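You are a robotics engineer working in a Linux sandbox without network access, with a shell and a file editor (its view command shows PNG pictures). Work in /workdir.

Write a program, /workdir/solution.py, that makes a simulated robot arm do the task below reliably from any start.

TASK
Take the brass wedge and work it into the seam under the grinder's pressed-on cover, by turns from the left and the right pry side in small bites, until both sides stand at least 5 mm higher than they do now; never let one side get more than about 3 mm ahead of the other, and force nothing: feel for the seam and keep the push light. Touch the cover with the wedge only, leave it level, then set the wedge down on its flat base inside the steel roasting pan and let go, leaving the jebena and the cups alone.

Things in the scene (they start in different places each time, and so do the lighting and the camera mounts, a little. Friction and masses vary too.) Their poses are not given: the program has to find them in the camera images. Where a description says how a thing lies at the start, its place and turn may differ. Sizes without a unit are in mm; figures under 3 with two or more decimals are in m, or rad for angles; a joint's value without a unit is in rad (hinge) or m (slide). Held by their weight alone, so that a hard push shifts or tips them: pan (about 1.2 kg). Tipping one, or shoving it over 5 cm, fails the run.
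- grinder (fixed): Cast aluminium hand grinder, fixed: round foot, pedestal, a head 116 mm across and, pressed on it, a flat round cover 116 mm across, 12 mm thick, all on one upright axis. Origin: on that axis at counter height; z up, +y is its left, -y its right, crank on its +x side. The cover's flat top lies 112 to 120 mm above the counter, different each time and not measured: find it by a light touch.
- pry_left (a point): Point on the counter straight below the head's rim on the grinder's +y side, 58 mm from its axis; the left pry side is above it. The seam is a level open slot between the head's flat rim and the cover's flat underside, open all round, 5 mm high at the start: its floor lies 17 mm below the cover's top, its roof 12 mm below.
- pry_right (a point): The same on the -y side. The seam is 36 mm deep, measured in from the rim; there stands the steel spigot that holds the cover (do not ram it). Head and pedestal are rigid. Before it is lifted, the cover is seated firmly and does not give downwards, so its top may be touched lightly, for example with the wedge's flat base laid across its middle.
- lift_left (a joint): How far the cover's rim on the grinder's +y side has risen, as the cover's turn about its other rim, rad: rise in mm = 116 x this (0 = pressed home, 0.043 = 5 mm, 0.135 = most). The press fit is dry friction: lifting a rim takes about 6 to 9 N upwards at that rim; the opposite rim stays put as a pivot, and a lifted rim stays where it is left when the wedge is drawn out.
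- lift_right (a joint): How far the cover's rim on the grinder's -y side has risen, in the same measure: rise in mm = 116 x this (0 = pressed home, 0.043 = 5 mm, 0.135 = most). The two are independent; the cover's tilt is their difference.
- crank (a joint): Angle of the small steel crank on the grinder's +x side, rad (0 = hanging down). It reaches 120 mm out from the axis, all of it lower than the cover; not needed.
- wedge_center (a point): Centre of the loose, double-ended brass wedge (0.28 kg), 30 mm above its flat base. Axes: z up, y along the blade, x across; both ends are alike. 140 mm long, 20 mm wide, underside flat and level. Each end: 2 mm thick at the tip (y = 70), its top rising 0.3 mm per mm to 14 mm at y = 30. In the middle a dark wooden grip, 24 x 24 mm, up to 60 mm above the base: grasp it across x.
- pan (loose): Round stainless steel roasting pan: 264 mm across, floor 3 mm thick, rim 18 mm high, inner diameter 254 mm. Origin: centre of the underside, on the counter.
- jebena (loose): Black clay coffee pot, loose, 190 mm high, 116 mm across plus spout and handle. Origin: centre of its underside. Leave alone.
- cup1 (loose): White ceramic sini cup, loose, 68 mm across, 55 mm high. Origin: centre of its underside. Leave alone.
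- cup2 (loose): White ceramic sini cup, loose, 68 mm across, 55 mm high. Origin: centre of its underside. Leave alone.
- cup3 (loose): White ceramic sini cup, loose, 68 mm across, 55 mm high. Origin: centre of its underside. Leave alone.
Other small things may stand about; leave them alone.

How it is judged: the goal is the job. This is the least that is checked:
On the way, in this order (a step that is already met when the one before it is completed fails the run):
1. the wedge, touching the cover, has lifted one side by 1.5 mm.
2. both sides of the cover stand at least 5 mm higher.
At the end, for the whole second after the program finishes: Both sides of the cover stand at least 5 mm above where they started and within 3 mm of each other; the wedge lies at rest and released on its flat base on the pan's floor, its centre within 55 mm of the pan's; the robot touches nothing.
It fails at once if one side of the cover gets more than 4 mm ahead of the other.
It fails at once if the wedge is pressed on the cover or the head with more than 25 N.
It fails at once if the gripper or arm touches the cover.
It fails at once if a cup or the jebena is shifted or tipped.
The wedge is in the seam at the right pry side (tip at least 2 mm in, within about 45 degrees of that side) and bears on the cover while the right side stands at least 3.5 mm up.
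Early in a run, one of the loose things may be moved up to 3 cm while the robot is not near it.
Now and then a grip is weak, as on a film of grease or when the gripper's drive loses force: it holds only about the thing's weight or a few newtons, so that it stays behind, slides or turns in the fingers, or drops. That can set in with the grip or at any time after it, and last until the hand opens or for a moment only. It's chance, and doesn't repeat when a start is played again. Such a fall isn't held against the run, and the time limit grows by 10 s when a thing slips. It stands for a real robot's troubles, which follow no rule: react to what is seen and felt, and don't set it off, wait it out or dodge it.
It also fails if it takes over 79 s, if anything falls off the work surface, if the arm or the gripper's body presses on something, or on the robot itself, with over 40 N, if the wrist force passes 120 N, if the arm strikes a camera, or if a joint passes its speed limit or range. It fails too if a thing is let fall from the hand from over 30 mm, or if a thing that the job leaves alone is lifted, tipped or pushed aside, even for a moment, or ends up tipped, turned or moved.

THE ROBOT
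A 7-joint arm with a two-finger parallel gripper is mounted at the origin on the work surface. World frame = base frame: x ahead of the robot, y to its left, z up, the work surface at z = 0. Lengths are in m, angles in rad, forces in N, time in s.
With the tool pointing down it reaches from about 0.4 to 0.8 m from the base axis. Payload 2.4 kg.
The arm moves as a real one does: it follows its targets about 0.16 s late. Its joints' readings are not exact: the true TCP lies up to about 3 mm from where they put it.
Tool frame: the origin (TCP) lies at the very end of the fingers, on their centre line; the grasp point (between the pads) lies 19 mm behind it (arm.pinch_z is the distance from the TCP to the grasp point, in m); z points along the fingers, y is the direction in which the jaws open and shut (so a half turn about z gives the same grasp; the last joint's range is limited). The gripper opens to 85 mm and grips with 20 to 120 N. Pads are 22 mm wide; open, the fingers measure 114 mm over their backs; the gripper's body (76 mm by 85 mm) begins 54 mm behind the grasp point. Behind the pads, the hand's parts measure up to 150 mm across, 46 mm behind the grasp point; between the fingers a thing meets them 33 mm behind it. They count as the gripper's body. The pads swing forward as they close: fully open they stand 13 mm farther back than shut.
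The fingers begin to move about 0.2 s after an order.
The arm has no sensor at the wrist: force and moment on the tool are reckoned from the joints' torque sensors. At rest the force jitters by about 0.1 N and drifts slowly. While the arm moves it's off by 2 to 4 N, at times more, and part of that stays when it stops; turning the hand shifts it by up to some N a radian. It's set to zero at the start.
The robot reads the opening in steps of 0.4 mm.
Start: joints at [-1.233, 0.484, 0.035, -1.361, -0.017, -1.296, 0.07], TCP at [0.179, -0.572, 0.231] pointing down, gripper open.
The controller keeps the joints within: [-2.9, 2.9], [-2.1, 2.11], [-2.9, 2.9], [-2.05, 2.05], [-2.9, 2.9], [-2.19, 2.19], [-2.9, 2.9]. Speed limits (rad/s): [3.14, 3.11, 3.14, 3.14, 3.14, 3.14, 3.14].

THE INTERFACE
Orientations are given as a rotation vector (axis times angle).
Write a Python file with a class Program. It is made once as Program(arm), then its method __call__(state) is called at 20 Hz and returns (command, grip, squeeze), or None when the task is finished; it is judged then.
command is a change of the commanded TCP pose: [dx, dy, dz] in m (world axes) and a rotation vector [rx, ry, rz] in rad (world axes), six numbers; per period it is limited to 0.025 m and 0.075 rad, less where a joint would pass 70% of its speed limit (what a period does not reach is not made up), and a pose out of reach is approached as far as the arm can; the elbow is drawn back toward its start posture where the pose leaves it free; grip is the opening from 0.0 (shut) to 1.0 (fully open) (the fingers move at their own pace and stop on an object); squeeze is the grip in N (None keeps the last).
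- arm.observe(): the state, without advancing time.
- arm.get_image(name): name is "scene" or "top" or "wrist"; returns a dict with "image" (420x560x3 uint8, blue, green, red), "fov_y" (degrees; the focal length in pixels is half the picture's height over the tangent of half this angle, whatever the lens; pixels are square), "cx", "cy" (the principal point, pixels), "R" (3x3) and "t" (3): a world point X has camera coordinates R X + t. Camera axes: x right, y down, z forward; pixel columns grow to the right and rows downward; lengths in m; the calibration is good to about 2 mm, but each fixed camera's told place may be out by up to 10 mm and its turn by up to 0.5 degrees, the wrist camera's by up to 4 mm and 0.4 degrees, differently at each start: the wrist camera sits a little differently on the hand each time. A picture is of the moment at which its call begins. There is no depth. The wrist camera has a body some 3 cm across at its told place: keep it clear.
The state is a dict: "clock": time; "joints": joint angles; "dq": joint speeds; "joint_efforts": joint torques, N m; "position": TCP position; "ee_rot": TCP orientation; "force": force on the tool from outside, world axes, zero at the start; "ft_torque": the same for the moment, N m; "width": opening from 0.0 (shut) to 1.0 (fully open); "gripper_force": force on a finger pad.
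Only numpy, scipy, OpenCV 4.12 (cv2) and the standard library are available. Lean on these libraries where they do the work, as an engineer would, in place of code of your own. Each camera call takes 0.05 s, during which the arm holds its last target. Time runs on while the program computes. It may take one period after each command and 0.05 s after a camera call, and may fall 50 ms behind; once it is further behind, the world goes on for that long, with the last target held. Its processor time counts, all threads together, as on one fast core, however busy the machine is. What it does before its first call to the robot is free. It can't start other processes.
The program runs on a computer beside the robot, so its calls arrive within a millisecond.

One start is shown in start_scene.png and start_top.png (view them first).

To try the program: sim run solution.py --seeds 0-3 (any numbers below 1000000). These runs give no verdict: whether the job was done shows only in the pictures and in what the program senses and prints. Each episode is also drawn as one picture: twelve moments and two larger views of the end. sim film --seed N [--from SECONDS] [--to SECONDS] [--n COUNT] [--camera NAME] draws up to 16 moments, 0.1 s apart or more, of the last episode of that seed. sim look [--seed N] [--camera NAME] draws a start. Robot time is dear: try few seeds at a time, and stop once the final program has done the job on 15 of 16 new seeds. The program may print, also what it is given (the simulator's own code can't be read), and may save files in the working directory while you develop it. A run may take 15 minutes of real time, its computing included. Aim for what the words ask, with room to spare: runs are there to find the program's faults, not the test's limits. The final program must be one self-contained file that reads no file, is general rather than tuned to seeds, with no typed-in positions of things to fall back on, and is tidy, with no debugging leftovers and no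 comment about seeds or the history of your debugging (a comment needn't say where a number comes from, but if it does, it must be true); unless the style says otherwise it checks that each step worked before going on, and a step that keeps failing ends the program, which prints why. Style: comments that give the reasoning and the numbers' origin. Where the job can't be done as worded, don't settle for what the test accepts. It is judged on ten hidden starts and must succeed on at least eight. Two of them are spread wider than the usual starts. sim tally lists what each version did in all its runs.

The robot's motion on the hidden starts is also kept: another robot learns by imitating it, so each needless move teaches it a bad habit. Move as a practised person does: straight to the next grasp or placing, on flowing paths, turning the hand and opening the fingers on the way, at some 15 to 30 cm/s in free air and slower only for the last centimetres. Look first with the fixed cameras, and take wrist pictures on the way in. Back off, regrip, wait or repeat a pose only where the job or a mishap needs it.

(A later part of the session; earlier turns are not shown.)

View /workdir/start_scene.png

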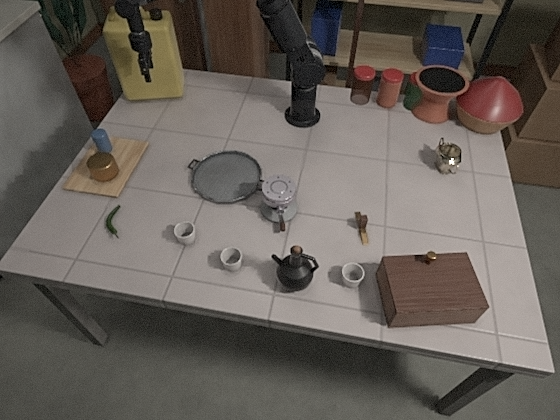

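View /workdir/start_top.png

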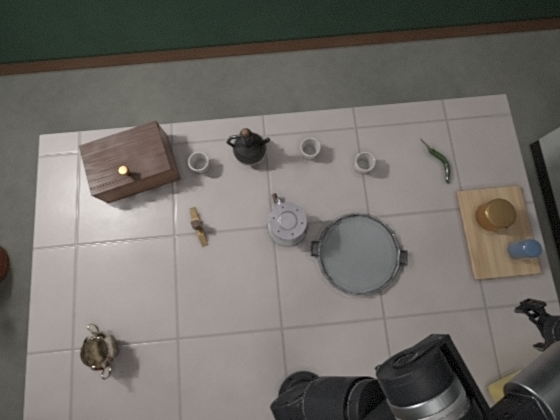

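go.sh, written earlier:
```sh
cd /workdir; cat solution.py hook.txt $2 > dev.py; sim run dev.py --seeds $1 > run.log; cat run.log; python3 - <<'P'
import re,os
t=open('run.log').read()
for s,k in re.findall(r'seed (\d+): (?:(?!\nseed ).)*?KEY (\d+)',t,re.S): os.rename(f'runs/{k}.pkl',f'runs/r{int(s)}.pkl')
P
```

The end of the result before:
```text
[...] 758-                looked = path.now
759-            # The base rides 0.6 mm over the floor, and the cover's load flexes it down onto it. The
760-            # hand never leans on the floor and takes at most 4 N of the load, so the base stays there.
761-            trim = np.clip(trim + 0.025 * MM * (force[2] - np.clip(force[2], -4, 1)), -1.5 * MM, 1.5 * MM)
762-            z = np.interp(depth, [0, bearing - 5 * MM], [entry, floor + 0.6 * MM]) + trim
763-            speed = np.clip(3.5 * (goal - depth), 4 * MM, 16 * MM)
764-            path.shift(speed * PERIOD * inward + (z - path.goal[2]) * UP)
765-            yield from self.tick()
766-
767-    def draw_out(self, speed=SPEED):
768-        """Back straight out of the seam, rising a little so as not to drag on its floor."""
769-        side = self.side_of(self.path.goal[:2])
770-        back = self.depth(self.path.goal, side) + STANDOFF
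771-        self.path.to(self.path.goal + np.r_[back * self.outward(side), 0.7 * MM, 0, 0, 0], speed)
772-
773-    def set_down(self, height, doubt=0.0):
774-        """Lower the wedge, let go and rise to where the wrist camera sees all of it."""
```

```bash
cd /workdir && cat -n solution.py | sed -n 1,480p
```

```bash
cd /workdir && cat -n solution.py | sed -n 480,830p
```

```bash
cd /workdir && cat -n solution.py | sed -n '830,$p'; cat go.sh hook.txt f1.txt f2.txt ed.py
```

```text
     1	"""Pry the grinder's cover up with the brass wedge, then lay the wedge in the pan.
     2	
     3	The fixed cameras find the things to a centimetre or two, and wrist pictures taken on the way
     4	in refine that. A light touch on the cover gives the height of the seam. With its base on the
     5	seam's floor the wedge lifts 0.3 mm per mm of depth, so each bite is metered by depth, and its
     6	result is measured from the cover's six screws while the hand crosses to the other side.
     7	
     8	Hand frame: origin at the TCP, z up along the fingers, x toward the wrist camera.
     9	Wedge frame: origin at the middle of the base, z up, x along the blade.
    10	A pose is (x, y, z, yaw, pitch, roll). Sizes not given in the task are marked as measured.
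    11	"""
    12	import copy
    13	
    14	import cv2
    15	import numpy as np
    16	from scipy.optimize import least_squares
    17	from scipy.spatial.transform import Rotation
    18	
    19	cv2.setNumThreads(1)  # all threads count as one core's time, so more of them gain nothing
    20	
    21	MM = 1e-3
    22	PERIOD = 0.05
    23	UP = np.array([0.0, 0.0, 1.0])
    24	FLIP = Rotation.from_rotvec([np.pi, 0, 0])  # hand frame <-> tool frame
    25	
    26	# Grinder, wedge and pan, from the task.
    27	COVER_RADIUS = 58 * MM
    28	COVER_TOP = 116 * MM  # middle of the given 112 to 120 mm
    29	SEAM_FLOOR = 17 * MM  # below the cover's top
    30	TIP = 70 * MM  # from the wedge's middle
    31	SLOPE = 0.3
    32	FIRST_BEARING = 10 * MM  # depth at which the 2 mm tip has grown to fill the 5 mm seam
    33	MAX_DEPTH = 34 * MM  # 2 mm short of the spigot
    34	PAN_FLOOR = 3 * MM
    35	# Measured in the pictures: six dark screws, one toward the crank, around a groove (radii).
    36	SCREW_CIRCLE = 44 * MM
    37	SCREW_HEAD = 2.85 * MM
    38	GROOVE = 26 * MM
    39	
    40	# Bites. Lead and goal keep three times a bite's error from the task's 3 mm and 5 mm.
    41	BITE_ERROR = 0.3 * MM  # measured
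    42	LEAD = 2.1 * MM
    43	GOAL = 6.2 * MM
    44	ENOUGH = 5.5 * MM
    45	GIVE = 0.3 * MM  # measured: the cover ends this much short of the wedge's geometry
    46	STANDOFF = 12 * MM  # tip outside the rim while the wedge goes up or down
    47	HOP = 12 * MM  # base above the cover while it crosses
    48	
    49	# Hand.
    50	GRASP_HEIGHT = 18 * MM  # TCP above the base: the 37 mm pads then cover the wooden grip
    51	SQUEEZE = 100.0  # firm, as prying twists the grip with about 0.5 N m
    52	SIDE_GRASP = 38 * MM  # from the base, along the grip of a wedge that lies on its side
    53	AJAR = 0.7  # 60 mm: room around the 24 mm grip, and quick to close
    54	SPEED = 0.3
    55	TURN_RATE = 1.1
    56	WITHIN_REACH = np.array([0.5, 0.0]), np.array([0.3, 0.6])  # middle and half size of the area searched
    57	
    58	
    59	class Failed(Exception):
    60	    """A step keeps failing; the text says which."""
    61	
    62	
    63	class Slipped(Exception):
    64	    """The wedge has moved in the fingers or left them."""
    65	
    66	
    67	def turn(yaw, pitch=0.0, roll=0.0):
    68	    return Rotation.from_euler("ZYX", [yaw, pitch, roll]).as_matrix()
    69	
    70	
    71	def heading(angle):
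    72	    return np.stack([np.cos(angle), np.sin(angle)], axis=-1)
    73	
    74	
    75	def pose_of(xy, z, yaw):
    76	    return np.r_[xy, z, yaw, 0.0, 0.0]
    77	
    78	
    79	def placed(pose, points):
    80	    return points @ turn(*pose[3:]).T + pose[:3]
    81	
    82	
    83	# ---------------------------------------------------------------- seeing
    84	
    85	class View:
    86	    """A picture with its pinhole camera."""
    87	
    88	    def __init__(self, shot):
    89	        self.image = shot["image"]
    90	        focal = self.image.shape[0] / 2 / np.tan(np.radians(shot["fov_y"]) / 2)
    91	        self.K = np.array([[focal, 0, shot["cx"]], [0, focal, shot["cy"]], [0, 0, 1]])
    92	        self.R, self.t = np.array(shot["R"]), np.array(shot["t"])
    93	
    94	    def project(self, points):
    95	        p = (points @ self.R.T + self.t) @ self.K.T
    96	        return p[..., :2] / p[..., 2:]
    97	
    98	    def plan(self, z, centre, reach, cell):
    99	        """The level plane at height z as a map: columns along x, rows along y."""
   100	        n = np.round(np.broadcast_to(reach, 2) / cell).astype(int)
   101	        corner = centre - n * cell
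   102	        cells = np.array([[cell, 0, corner[0]], [0, cell, corner[1]], [0, 0, z], [0, 0, 1]])
   103	        return cv2.warpPerspective(self.image, self.K @ np.c_[self.R, self.t] @ cells,
   104	                                   tuple(2 * n + 1), borderMode=cv2.BORDER_REPLICATE,
   105	                                   flags=cv2.WARP_INVERSE_MAP | cv2.INTER_LINEAR)
   106	
   107	
   108	def sample(image, pixels):
   109	    return cv2.remap(image, pixels.astype(np.float32), None, cv2.INTER_LINEAR, borderMode=cv2.BORDER_REPLICATE)
   110	
   111	
   112	def grey(image):
   113	    return cv2.cvtColor(image, cv2.COLOR_BGR2GRAY).astype(np.float32)
   114	
   115	
   116	def log_grey(image):
   117	    """Steps in the logarithm do not depend on how bright the light is."""
   118	    return np.log(grey(image) + 8)
   119	
   120	
   121	class Pattern:
   122	    """What a thing looks like from above: shape(x, y) drawn in the picture that cue() makes."""
   123	
   124	    def __init__(self, shape, cue, size, cell, z, yaws=(0.0,)):
   125	        self.cue, self.size, self.cell, self.z, self.yaws = cue, size, cell, z, np.array(yaws)
   126	        n = int(round(size / cell))
   127	        y, x = np.mgrid[-n:n + 1, -n:n + 1] * cell
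   128	        drawn = [shape(c * x + s * y, c * y - s * x) for c, s in heading(self.yaws)]
   129	        drawn = [cv2.GaussianBlur(d.astype(np.float32), (0, 0), 0.6) for d in drawn]
   130	        self.templates = [(d - d.mean()) / np.linalg.norm(d - d.mean()) for d in drawn]
   131	
   132	    def scores(self, view, centre, reach, z):
   133	        """Normalised correlation for every yaw and place; blank areas score nothing."""
   134	        cue = self.cue(view.plan(z, centre, reach + self.size, self.cell))
   135	        n = len(self.templates[0])
   136	        inner = (slice(n // 2, -(n // 2)),) * 2
   137	        variance = (cv2.blur(cue * cue, (n, n)) - cv2.blur(cue, (n, n)) ** 2)[inner]
   138	        return (np.array([cv2.matchTemplate(cue, t, cv2.TM_CCORR) for t in self.templates])
   139	                / (n * np.sqrt(np.maximum(variance, 0) + 0.03 ** 2)))
   140	
   141	    def find(self, views, centre, reach, z=None):
   142	        """Score, place in each view and yaw of the best match on which all views agree."""
   143	        scores = [self.scores(v, centre, reach, self.z if z is None else z) for v in views]
   144	        best = [s.max(axis=0) for s in scores]
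   145	        # Each fixed camera may be out by 10 mm and 0.5 degrees: some 18 mm on the counter.
   146	        slack = int(18 * MM / self.cell)
   147	        joint = sum(cv2.dilate(b, np.ones((2 * slack + 1,) * 2)) for b in best) / len(views)
   148	        _, score, _, peak = cv2.minMaxLoc(cv2.GaussianBlur(joint, (0, 0), 1))
   149	        near = cv2.circle(np.zeros(joint.shape, np.uint8), peak, 2 * slack, 1, -1)
   150	        peaks = [cv2.minMaxLoc(b, near)[3] for b in best]
   151	        places = centre + (np.array(peaks) - np.array(joint.shape[::-1]) // 2) * self.cell
   152	        by_yaw = sum(s[:, row, col] for s, (col, row) in zip(scores, peaks))
   153	        return score, places, self.yaws[by_yaw.argmax()]
   154	
   155	
   156	def brass_cue(image):
   157	    """Yellowness beyond the counter's own tint; it survives both shade and glare."""
   158	    b, g, r = cv2.split(image.astype(np.float32))
   159	    yellow = (np.minimum(r, g) - b) / (g + b + 20)
   160	    return np.clip((yellow - np.median(yellow)) / 0.15, 0, 1)
   161	
   162	
   163	def dark_detail_cue(image):
   164	    return np.minimum(cv2.morphologyEx(log_grey(image), cv2.MORPH_BLACKHAT, np.ones((7, 7))) / 0.2, 1)
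   165	
   166	
   167	def dot_cue(image):
   168	    """How much darker a point is than all of a ring of 5 cells around it: screws, not edges."""
   169	    level = cv2.GaussianBlur(log_grey(image), (0, 0), 1)
   170	    ring = cv2.circle(np.zeros((11, 11), np.uint8), (5, 5), 5, 1)
   171	    return np.clip((cv2.erode(level, ring) - level) / 0.3, 0, 1)
   172	
   173	
   174	def edge_cue(image):
   175	    return np.minimum(cv2.morphologyEx(log_grey(image), cv2.MORPH_GRADIENT, np.ones((3, 3))) / 0.4, 1)
   176	
   177	
   178	def black_cue(image):
   179	    level = image.max(axis=2).astype(np.float32)
   180	    return np.clip((0.8 - level / np.median(level)) / 0.4, 0, 1)
   181	
   182	
   183	def blade_shape(x, y):
   184	    """The blade counts less in the middle, where the grip hides it."""
   185	    return (abs(x) < TIP) * (abs(y) < 10.5 * MM) * np.where(abs(x) < 22 * MM, 0.4, 1)
   186	
   187	
   188	def screws_shape(x, y):
   189	    return sum(np.exp(-((x - a) ** 2 + (y - b) ** 2) / (3 * MM) ** 2)
   190	               for a, b in SCREW_CIRCLE * heading(np.arange(6) * np.pi / 3))
   191	
   192	
   193	def ring_shape(x, y, radius, width):
   194	    return np.exp(-((np.hypot(x, y) - radius) / width) ** 2)
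   195	
   196	
   197	def cover_shape(x, y):
   198	    return screws_shape(x, y) + 0.5 * ring_shape(x, y, GROOVE, 3 * MM)
   199	
   200	
   201	SIXTH_TURN = np.radians(np.arange(-30, 30, 6))
   202	WEDGE = Pattern(blade_shape, brass_cue, 84 * MM, 4 * MM, 8 * MM, np.radians(np.arange(-90, 90, 10)))
   203	COVER = Pattern(cover_shape, dark_detail_cue, 52 * MM, 2 * MM, COVER_TOP, SIXTH_TURN)
   204	SCREWS = Pattern(screws_shape, dot_cue, 50 * MM, 1.25 * MM, COVER_TOP, SIXTH_TURN)
   205	PAN = Pattern(lambda x, y: ring_shape(x, y, 130 * MM, 7 * MM), edge_cue, 152 * MM, 4 * MM, 15 * MM)
   206	JEBENA = Pattern(lambda x, y: np.hypot(x, y) < 58 * MM, black_cue, 85 * MM, 5 * MM, 60 * MM)
   207	
   208	
   209	def crank_yaw(views, centres, yaw):
   210	    """The screws repeat every 60 degrees; the crank's red-brown knob tells which one is +x."""
   211	    # Measured: the knob is 107 mm out and swings 45 mm to either side, 15 to 60 mm up.
   212	    side, z = np.mgrid[-45:46:3, 15:61:3].reshape(2, -1) * MM
   213	    redness = []
   214	    for view in views:
   215	        _, g, r = cv2.split(cv2.GaussianBlur(view.image.astype(np.float32), (0, 0), 1))
   216	        red = (r - g) / (r + g + 20)
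   217	        redness.append(red - np.median(red[::4, ::4]))
   218	
   219	    def knob(a):
   220	        points = np.c_[np.full_like(z, 107 * MM), side, z]
   221	        pixels = [v.project(placed(pose_of(c, 0, a), points)) for v, c in zip(views, centres)]
   222	        seen = [sample(red, uv[None]) for red, uv in zip(redness, pixels)]
   223	        return np.min(seen, axis=0).max() - 0.015 * abs(a)  # in doubt it faces away from the robot
   224	
   225	    return max(yaw + np.radians([-60, 0, 60]), key=knob)
   226	
   227	
   228	def outline(*segments):
   229	    """Seven points on each segment (given in mm), with the segment's direction."""
   230	    a, b = np.moveaxis(np.array(segments) * MM, 1, 0)
   231	    share = np.linspace(0.15, 0.85, 7)[:, None]
   232	    along = (b - a) / np.linalg.norm(b - a, axis=1, keepdims=True)
   233	    return (a[:, None] + share * (b - a)[:, None]).reshape(-1, 3), np.repeat(along, 7, axis=0)
   234	
   235	
   236	def colour_step(profiles):
   237	    """Edge strength, with hue weighted above brightness so that shadows count little."""
   238	    b, g, r = np.moveaxis(profiles[:, 2:] - profiles[:, :-2], 2, 0)
   239	    level = profiles.mean(axis=(1, 2))[:, None] + 15
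   240	    return np.sqrt((0.13 * (r + g + b)) ** 2 + (1.5 * (g - b)) ** 2 + (1.5 * (r - g)) ** 2) / level
   241	
   242	
   243	def dark_to_light(profiles):
   244	    """Edge strength of a dark thing's silhouette against the light counter."""
   245	    level = profiles.mean(axis=2)
   246	    rise = (level[:, 2:] - level[:, :-2]) / (level.mean(axis=1, keepdims=True) + 15)
   247	    return rise * level[:, 2:] / level.max(axis=1, keepdims=True)
   248	
   249	
   250	def find_edges(view, edges, pose, reach, strength=colour_step):
   251	    """Search across the model's edges: pixels, normals, offsets in pixels, and which were found."""
   252	    points, along = edges
   253	    pixels = view.project(placed(pose, points))
   254	    tangent = view.project(placed(pose, points + MM * along)) - pixels
   255	    normals = tangent[:, ::-1] * [-1, 1] / np.linalg.norm(tangent, axis=1, keepdims=True)
   256	    k = np.arange(-reach - 2, reach + 3)
   257	    image = cv2.GaussianBlur(view.image, (0, 0), 0.8).astype(np.float32)
   258	    step = strength(sample(image, pixels[:, None] + k[:, None] * normals[:, None]))
   259	    peak = (step * np.exp(-0.5 * (k[1:-1] / reach) ** 2))[:, 1:-1].argmax(axis=1) + 1
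   260	    a, b, c = (step[np.arange(len(peak)), peak + i] for i in (-1, 0, 1))
   261	    offsets = k[peak + 1] + np.clip(0.5 * (c - a) / np.maximum(2 * b - a - c, 1e-6), -1, 1)
   262	    return pixels, normals, offsets, b > 0.07
   263	
   264	
   265	def fit_edges(view, edges, guess, spread, reaches=(14, 6, 3), strength=colour_step):
   266	    """The pose near guess (spread 0: held fixed) that fits, and the share of edge points on it."""
   267	    free = np.diag(spread)[np.array(spread) > 0]
   268	    x = np.zeros(len(free))
   269	    for reach in reaches:
   270	        pixels, normals, offsets, found = find_edges(view, edges, guess + x @ free, reach, strength)
   271	
   272	        def miss(x):
   273	            moved = view.project(placed(guess + x @ free, edges[0])) - pixels
   274	            return ((moved * normals).sum(axis=1) - offsets)[found]
   275	
   276	        x = least_squares(lambda x: np.r_[miss(x), x], x, loss="cauchy",
   277	                          f_scale=max(reach / 4, 0.8), max_nfev=5).x
   278	    return guess + x @ free, np.sum(abs(miss(x)) < 1.5) / len(found)
   279	
   280	
   281	# The tips of the wide-open pads in the hand frame: measured, as the mean over 24 camera mounts.
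   282	PAD_EDGES = outline(((8.5, -42.5, 15.7), (-11, -42.5, 15.7)), ((8.5, -49.5, 15.7), (8.5, -42.5, 15.7)),
   283	                    ((8.5, 42.5, 15.7), (8.5, 49.5, 15.7)), ((-11, 42.5, 15.7), (8.5, 42.5, 15.7)))
   284	# What the wrist camera sees of the held wedge. Measured: the grip's rounded edges show 1 mm inside.
   285	NEAR_TIP, FAR_TIP, GRIP_TOP = 0, 1, 3
   286	HELD_EDGES = outline(((70, -10, 2), (70, 10, 2)), ((-70, -8, 2), (-70, 8, 2)),
   287	                     ((11.1, -10, 14), (11.1, 10, 14)), ((-10.9, -10, 60), (-10.9, 10, 60)),
   288	                     ((70, -10, 2), (30, -10, 14)), ((70, 10, 2), (30, 10, 14)),
   289	                     ((30, -10, 14), (12, -10, 14)), ((30, 10, 14), (12, 10, 14)))
   290	
   291	
   292	def prism(profile, half_width):
   293	    """Edges and face planes of a convex (x, z) profile, listed anticlockwise, drawn out along y."""
   294	    corners = np.array(profile, float)
   295	    ends = np.roll(corners, -1, axis=0)
   296	    out = (ends - corners)[:, ::-1] * [1, -1] / np.linalg.norm(ends - corners, axis=1, keepdims=True)
   297	    planes = [(nx, 0, nz, (nx * x + nz * z) * MM) for (nx, nz), (x, z) in zip(out, corners)]
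   298	    planes += [(0, side, 0, half_width * MM) for side in (-1, 1)]
   299	    segments = [((x, -half_width, z), (x, half_width, z)) for x, z in corners]
   300	    segments += [((a[0], y, a[1]), (b[0], y, b[1])) for a, b in zip(corners, ends)
   301	                 for y in (-half_width, half_width)]
   302	    return outline(*segments), np.array(planes)
   303	
   304	
   305	WEDGE_PARTS = (prism([(70, 0), (70, 2), (30, 14), (-30, 14), (-70, 2), (-70, 0)], 10),
   306	               prism([(11.3, 14), (11.3, 60), (-11.3, 60), (-11.3, 14)], 11.6))
   307	
   308	
   309	def wedge_outline(view, pose):
   310	    """The silhouettes of blade and grip from this camera, less what each hides of the other."""
   311	    eye = turn(*pose[3:]).T @ (-view.R.T @ view.t - pose[:3])
   312	    kept = []
   313	    for ((points, along), planes), (_, other) in zip(WEDGE_PARTS, WEDGE_PARTS[::-1]):
   314	        on_face = abs(points @ planes[:, :3].T - planes[:, 3]) < 1e-6
   315	        facing = planes[:, :3] @ eye > planes[:, 3]
   316	        rays = (eye - points) / np.linalg.norm(eye - points, axis=1, keepdims=True)
   317	        sight = points[:, None] + rays[:, None] * np.arange(1, 120, 2)[:, None] * MM
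   318	        hidden = (sight @ other[:, :3].T < other[:, 3]).all(axis=2).any(axis=1)
   319	        kept.append(np.c_[points, along][((on_face & facing).sum(axis=1) == 1) & ~hidden])
   320	    return np.hsplit(np.vstack(kept), 2)
   321	
   322	
   323	def find_wedge(view, centre, reach, heights, tumbled):
   324	    """The pose of the wedge on a support at one of the heights, or None.
   325	
   326	    One that has tumbled may lie on either side, or with one end up on something.
   327	    """
   328	    guesses = []
   329	    for z in heights:
   330	        score, places, yaw = WEDGE.find([view], centre, reach, z + WEDGE.z)
   331	        for roll in (0, -np.pi / 2, np.pi / 2) if tumbled else (0,):
   332	            pose = np.r_[places[0], z + 10 * MM * abs(np.sin(roll)), yaw, 0, roll]
   333	            pose[:2] -= 5 * MM * turn(*pose[3:])[:2, 2]  # from the middle of the brass to its base
   334	            guesses += [pose] * (score > 0.4)
   335	    best, best_share = None, 0.6
   336	    for pose in guesses:
   337	        for _ in range(1 + tumbled):  # the silhouette changes as the pose is corrected
   338	            pose, share = fit_edges(view, wedge_outline(view, pose), pose,
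   339	                                    [10 * MM, 10 * MM, 4 * MM, 0.1, 0.1 * tumbled, 0])
   340	        if share > best_share and pose[2] > -8 * MM:
   341	            best, best_share = pose, share
   342	    return best
   343	
   344	
   345	def screw_points(pose):
   346	    return placed(pose, np.c_[SCREW_CIRCLE * heading(np.arange(6) * np.pi / 3), np.zeros(6)])
   347	
   348	
   349	def screw_pixel(view, point):
   350	    """The centre of the dark screw head near point, or None if it is not there in full."""
   351	    cell, n, m = 0.2 * MM, 38, 20
   352	    patch = cv2.GaussianBlur(grey(view.plan(point[2], point[:2], n * cell, cell)), (0, 0), 1.8)
   353	    head = (np.hypot(*np.mgrid[-m:m + 1, -m:m + 1]) * cell < SCREW_HEAD).astype(np.float32)
   354	    centre = np.array(cv2.minMaxLoc(cv2.matchTemplate(patch, head, cv2.TM_CCOEFF))[2], float) + m
   355	    # Shadows would draw a centroid aside, so fit the steepest rise on rays from the centre
   356	    # instead; as an oval, because in dim light the hand's motion smears the head.
   357	    angles, radii = np.arange(24) * np.pi / 12, np.arange(6, 24)
   358	    oval = np.c_[heading(angles), np.ones(len(angles)), heading(2 * angles)]
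   359	    for _ in range(3):
   360	        levels = sample(patch, centre + heading(angles)[:, None] * radii[:, None])
   361	        rise = np.diff(levels, axis=1)
   362	        weight = np.maximum(rise - 0.4 * rise.max(axis=1, keepdims=True), 0) + 1e-9
   363	        edge = weight @ (radii[1:] - 0.5) / weight.sum(axis=1)
   364	        fit = np.linalg.lstsq(oval, edge, rcond=None)[0]
   365	        centre = centre + fit[:2]
   366	    pixel = view.project(point + np.r_[(centre - n) * cell, 0])
   367	    dark, light = np.median(levels[:, [0, -1]], axis=0)
   368	    is_round = np.std(edge - oval @ fit) * cell < 0.25 * MM and abs(fit[2] * cell - SCREW_HEAD) < 0.45 * MM
   369	    stands_alone = dark < 0.92 * light and levels[:, -1].min() > dark + 0.2 * (light - dark)
   370	    inside = np.all((pixel > 14) & (pixel < np.array(view.image.shape[1::-1]) - 14))
   371	    return pixel if is_round and stands_alone and inside else None
   372	
   373	
   374	def fit_cover(view, guess):
   375	    """The pose of the cover's top from three or more screws, and its covariance per px^2; or None."""
   376	    pixels = [screw_pixel(view, p) for p in screw_points(guess)]
   377	    seen = [k for k, p in enumerate(pixels) if p is not None]
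   378	    if len(seen) < 3:
   379	        return None
   380	    target = np.array([pixels[k] for k in seen])
   381	    # How far each value may stray, weighed against 0.1 px for a screw; the cover only tilts sideways.
   382	    free = np.diag([5 * MM, 5 * MM, 5 * MM, 0.1, 0.004, 0.02])
   383	    fit = least_squares(lambda x: np.r_[(view.project(screw_points(guess + x @ free)[seen])
   384	                                         - target).ravel() / 0.1, x], np.zeros(6), method="lm")
   385	    if abs(fit.fun[:-6]).max() > 8:
   386	        return None
   387	    return guess + fit.x @ free, free @ np.linalg.inv(fit.jac.T @ fit.jac) @ free / 0.1 ** 2
   388	
   389	
   390	# ---------------------------------------------------------------- moving
   391	
   392	class Path:
   393	    """The hand's reference pose as a sum of smooth strokes, which may overlap and so flow."""
   394	
   395	    def __init__(self, pose):
   396	        self.base, self.strokes, self.now = pose, [], 0.0
   397	
   398	    @property
   399	    def goal(self):
   400	        return self.base + sum(stroke[0] for stroke in self.strokes)
   401	
   402	    @property
   403	    def end(self):
   404	        return max([self.now] + [start + cruise + ramp for _, _, start, cruise, ramp in self.strokes])
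   405	
   406	    def at(self, t):
   407	        t = np.asarray(t, float)[..., None]
   408	        pose = self.base + 0 * t
   409	        for delta, bow, start, cruise, ramp in self.strokes:
   410	            share = (self._run(t - start, ramp) - self._run(t - start - cruise, ramp)) / cruise
   411	            pose = pose + share * delta + 4 * share * (1 - share) * bow
   412	        return pose
   413	
   414	    @staticmethod
   415	    def _run(t, ramp):
   416	        """Distance covered at a speed that rises as a smoothstep from 0 to 1 within ramp."""
   417	        u = np.clip(t / ramp, 0, 1)
   418	        return ramp * (u ** 3 - u ** 4 / 2) + np.maximum(t - ramp, 0)
   419	
   420	    def advance(self, dt):
   421	        self.now += dt
   422	        done = [s for s in self.strokes if sum(s[2:]) <= self.now]
   423	        self.strokes = [s for s in self.strokes if sum(s[2:]) > self.now]
   424	        self.base = self.base + sum(s[0] for s in done)
   425	
   426	    def brake(self, ramp=0.25):
   427	        """Drop what is planned and run out smoothly, as the second half of one short stroke."""
   428	        pose = self.at(self.now)
   429	        delta = (self.at(self.now + 0.01) - pose) / 0.01 * ramp
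   430	        self.base, self.strokes = pose - delta / 2, [(delta, 0, self.now - ramp, ramp, ramp)]
   431	
   432	    def shift(self, step):
   433	        self.base = self.base + np.r_[step, 0, 0, 0]
   434	
   435	    def to(self, goal, speed=SPEED, clear=None):
   436	        """Add a stroke to goal, begun as early as clear(poses) allows; return when it ends."""
   437	        delta = goal - self.goal
   438	        length = np.linalg.norm(delta[:3])
   439	        ramp = np.clip(1.5 * np.sqrt(length), 0.25, 0.6)  # peaks near 0.7 m/s^2
   440	        cruise = max(length / speed, np.linalg.norm(delta[3:]) / TURN_RATE, ramp)
   441	        # The arm cannot point down within 0.4 m of its base, so a long stroke bows around that.
   442	        middle = goal[:2] - delta[:2] / 2
   443	        lack = max(0.0, (0.48 if length > 0.4 else 0.43) / np.linalg.norm(middle) - 1) * (np.linalg.norm(delta[:2]) > 0.15)
   444	        bow = np.r_[lack * middle, 0, 0, 0, 0]
   445	        earlier = self.strokes
   446	        for start in np.arange(self.now, self.end + PERIOD, PERIOD):
   447	            self.strokes = earlier + [(delta, bow, start, cruise, ramp)]
   448	            if clear is None or clear(self.at(np.arange(start, self.end, PERIOD / 2))).all():
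   449	                break
   450	        return start + cruise + ramp
   451	
   452	    def to_height(self, z, speed=SPEED, clear=None):
   453	        return self.to(np.r_[self.goal[:2], z, self.goal[3:]], speed, clear)
   454	
   455	
   456	def hand_pose(state):
   457	    return np.r_[state["position"], (Rotation.from_rotvec(state["ee_rot"]) * FLIP).as_euler("ZYX")]
   458	
   459	
   460	def reachable(yaw, xy, limit=2.5):
   461	    """The nearest hand yaw at xy within limit of the arm's heading; the last joint stops at 2.9."""
   462	    bearing = np.arctan2(xy[1], xy[0])
   463	    return np.clip(yaw, bearing - limit, bearing + limit)
   464	
   465	
   466	def facing(yaw, xy, wish):
   467	    """Of the two hand yaws along a line, the one nearer wish that can be reached at xy."""
   468	    return min((a for a in yaw + np.pi * np.arange(-3, 4) if reachable(a, xy) == a), key=lambda a: abs(a - wish))
   469	
   470	
   471	def on_its_side(wedge):
   472	    return turn(*wedge[3:])[2, 2] < 0.7
   473	
   474	
   475	class Program:
   476	    def __init__(self, arm):
   477	        self.arm = arm
   478	        self.steps = None
   479	        self.grip, self.squeeze = 1.0, SQUEEZE
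   480	        self.tumbled = False  # whether the wedge lies otherwise than flat on the counter or in the pan
```

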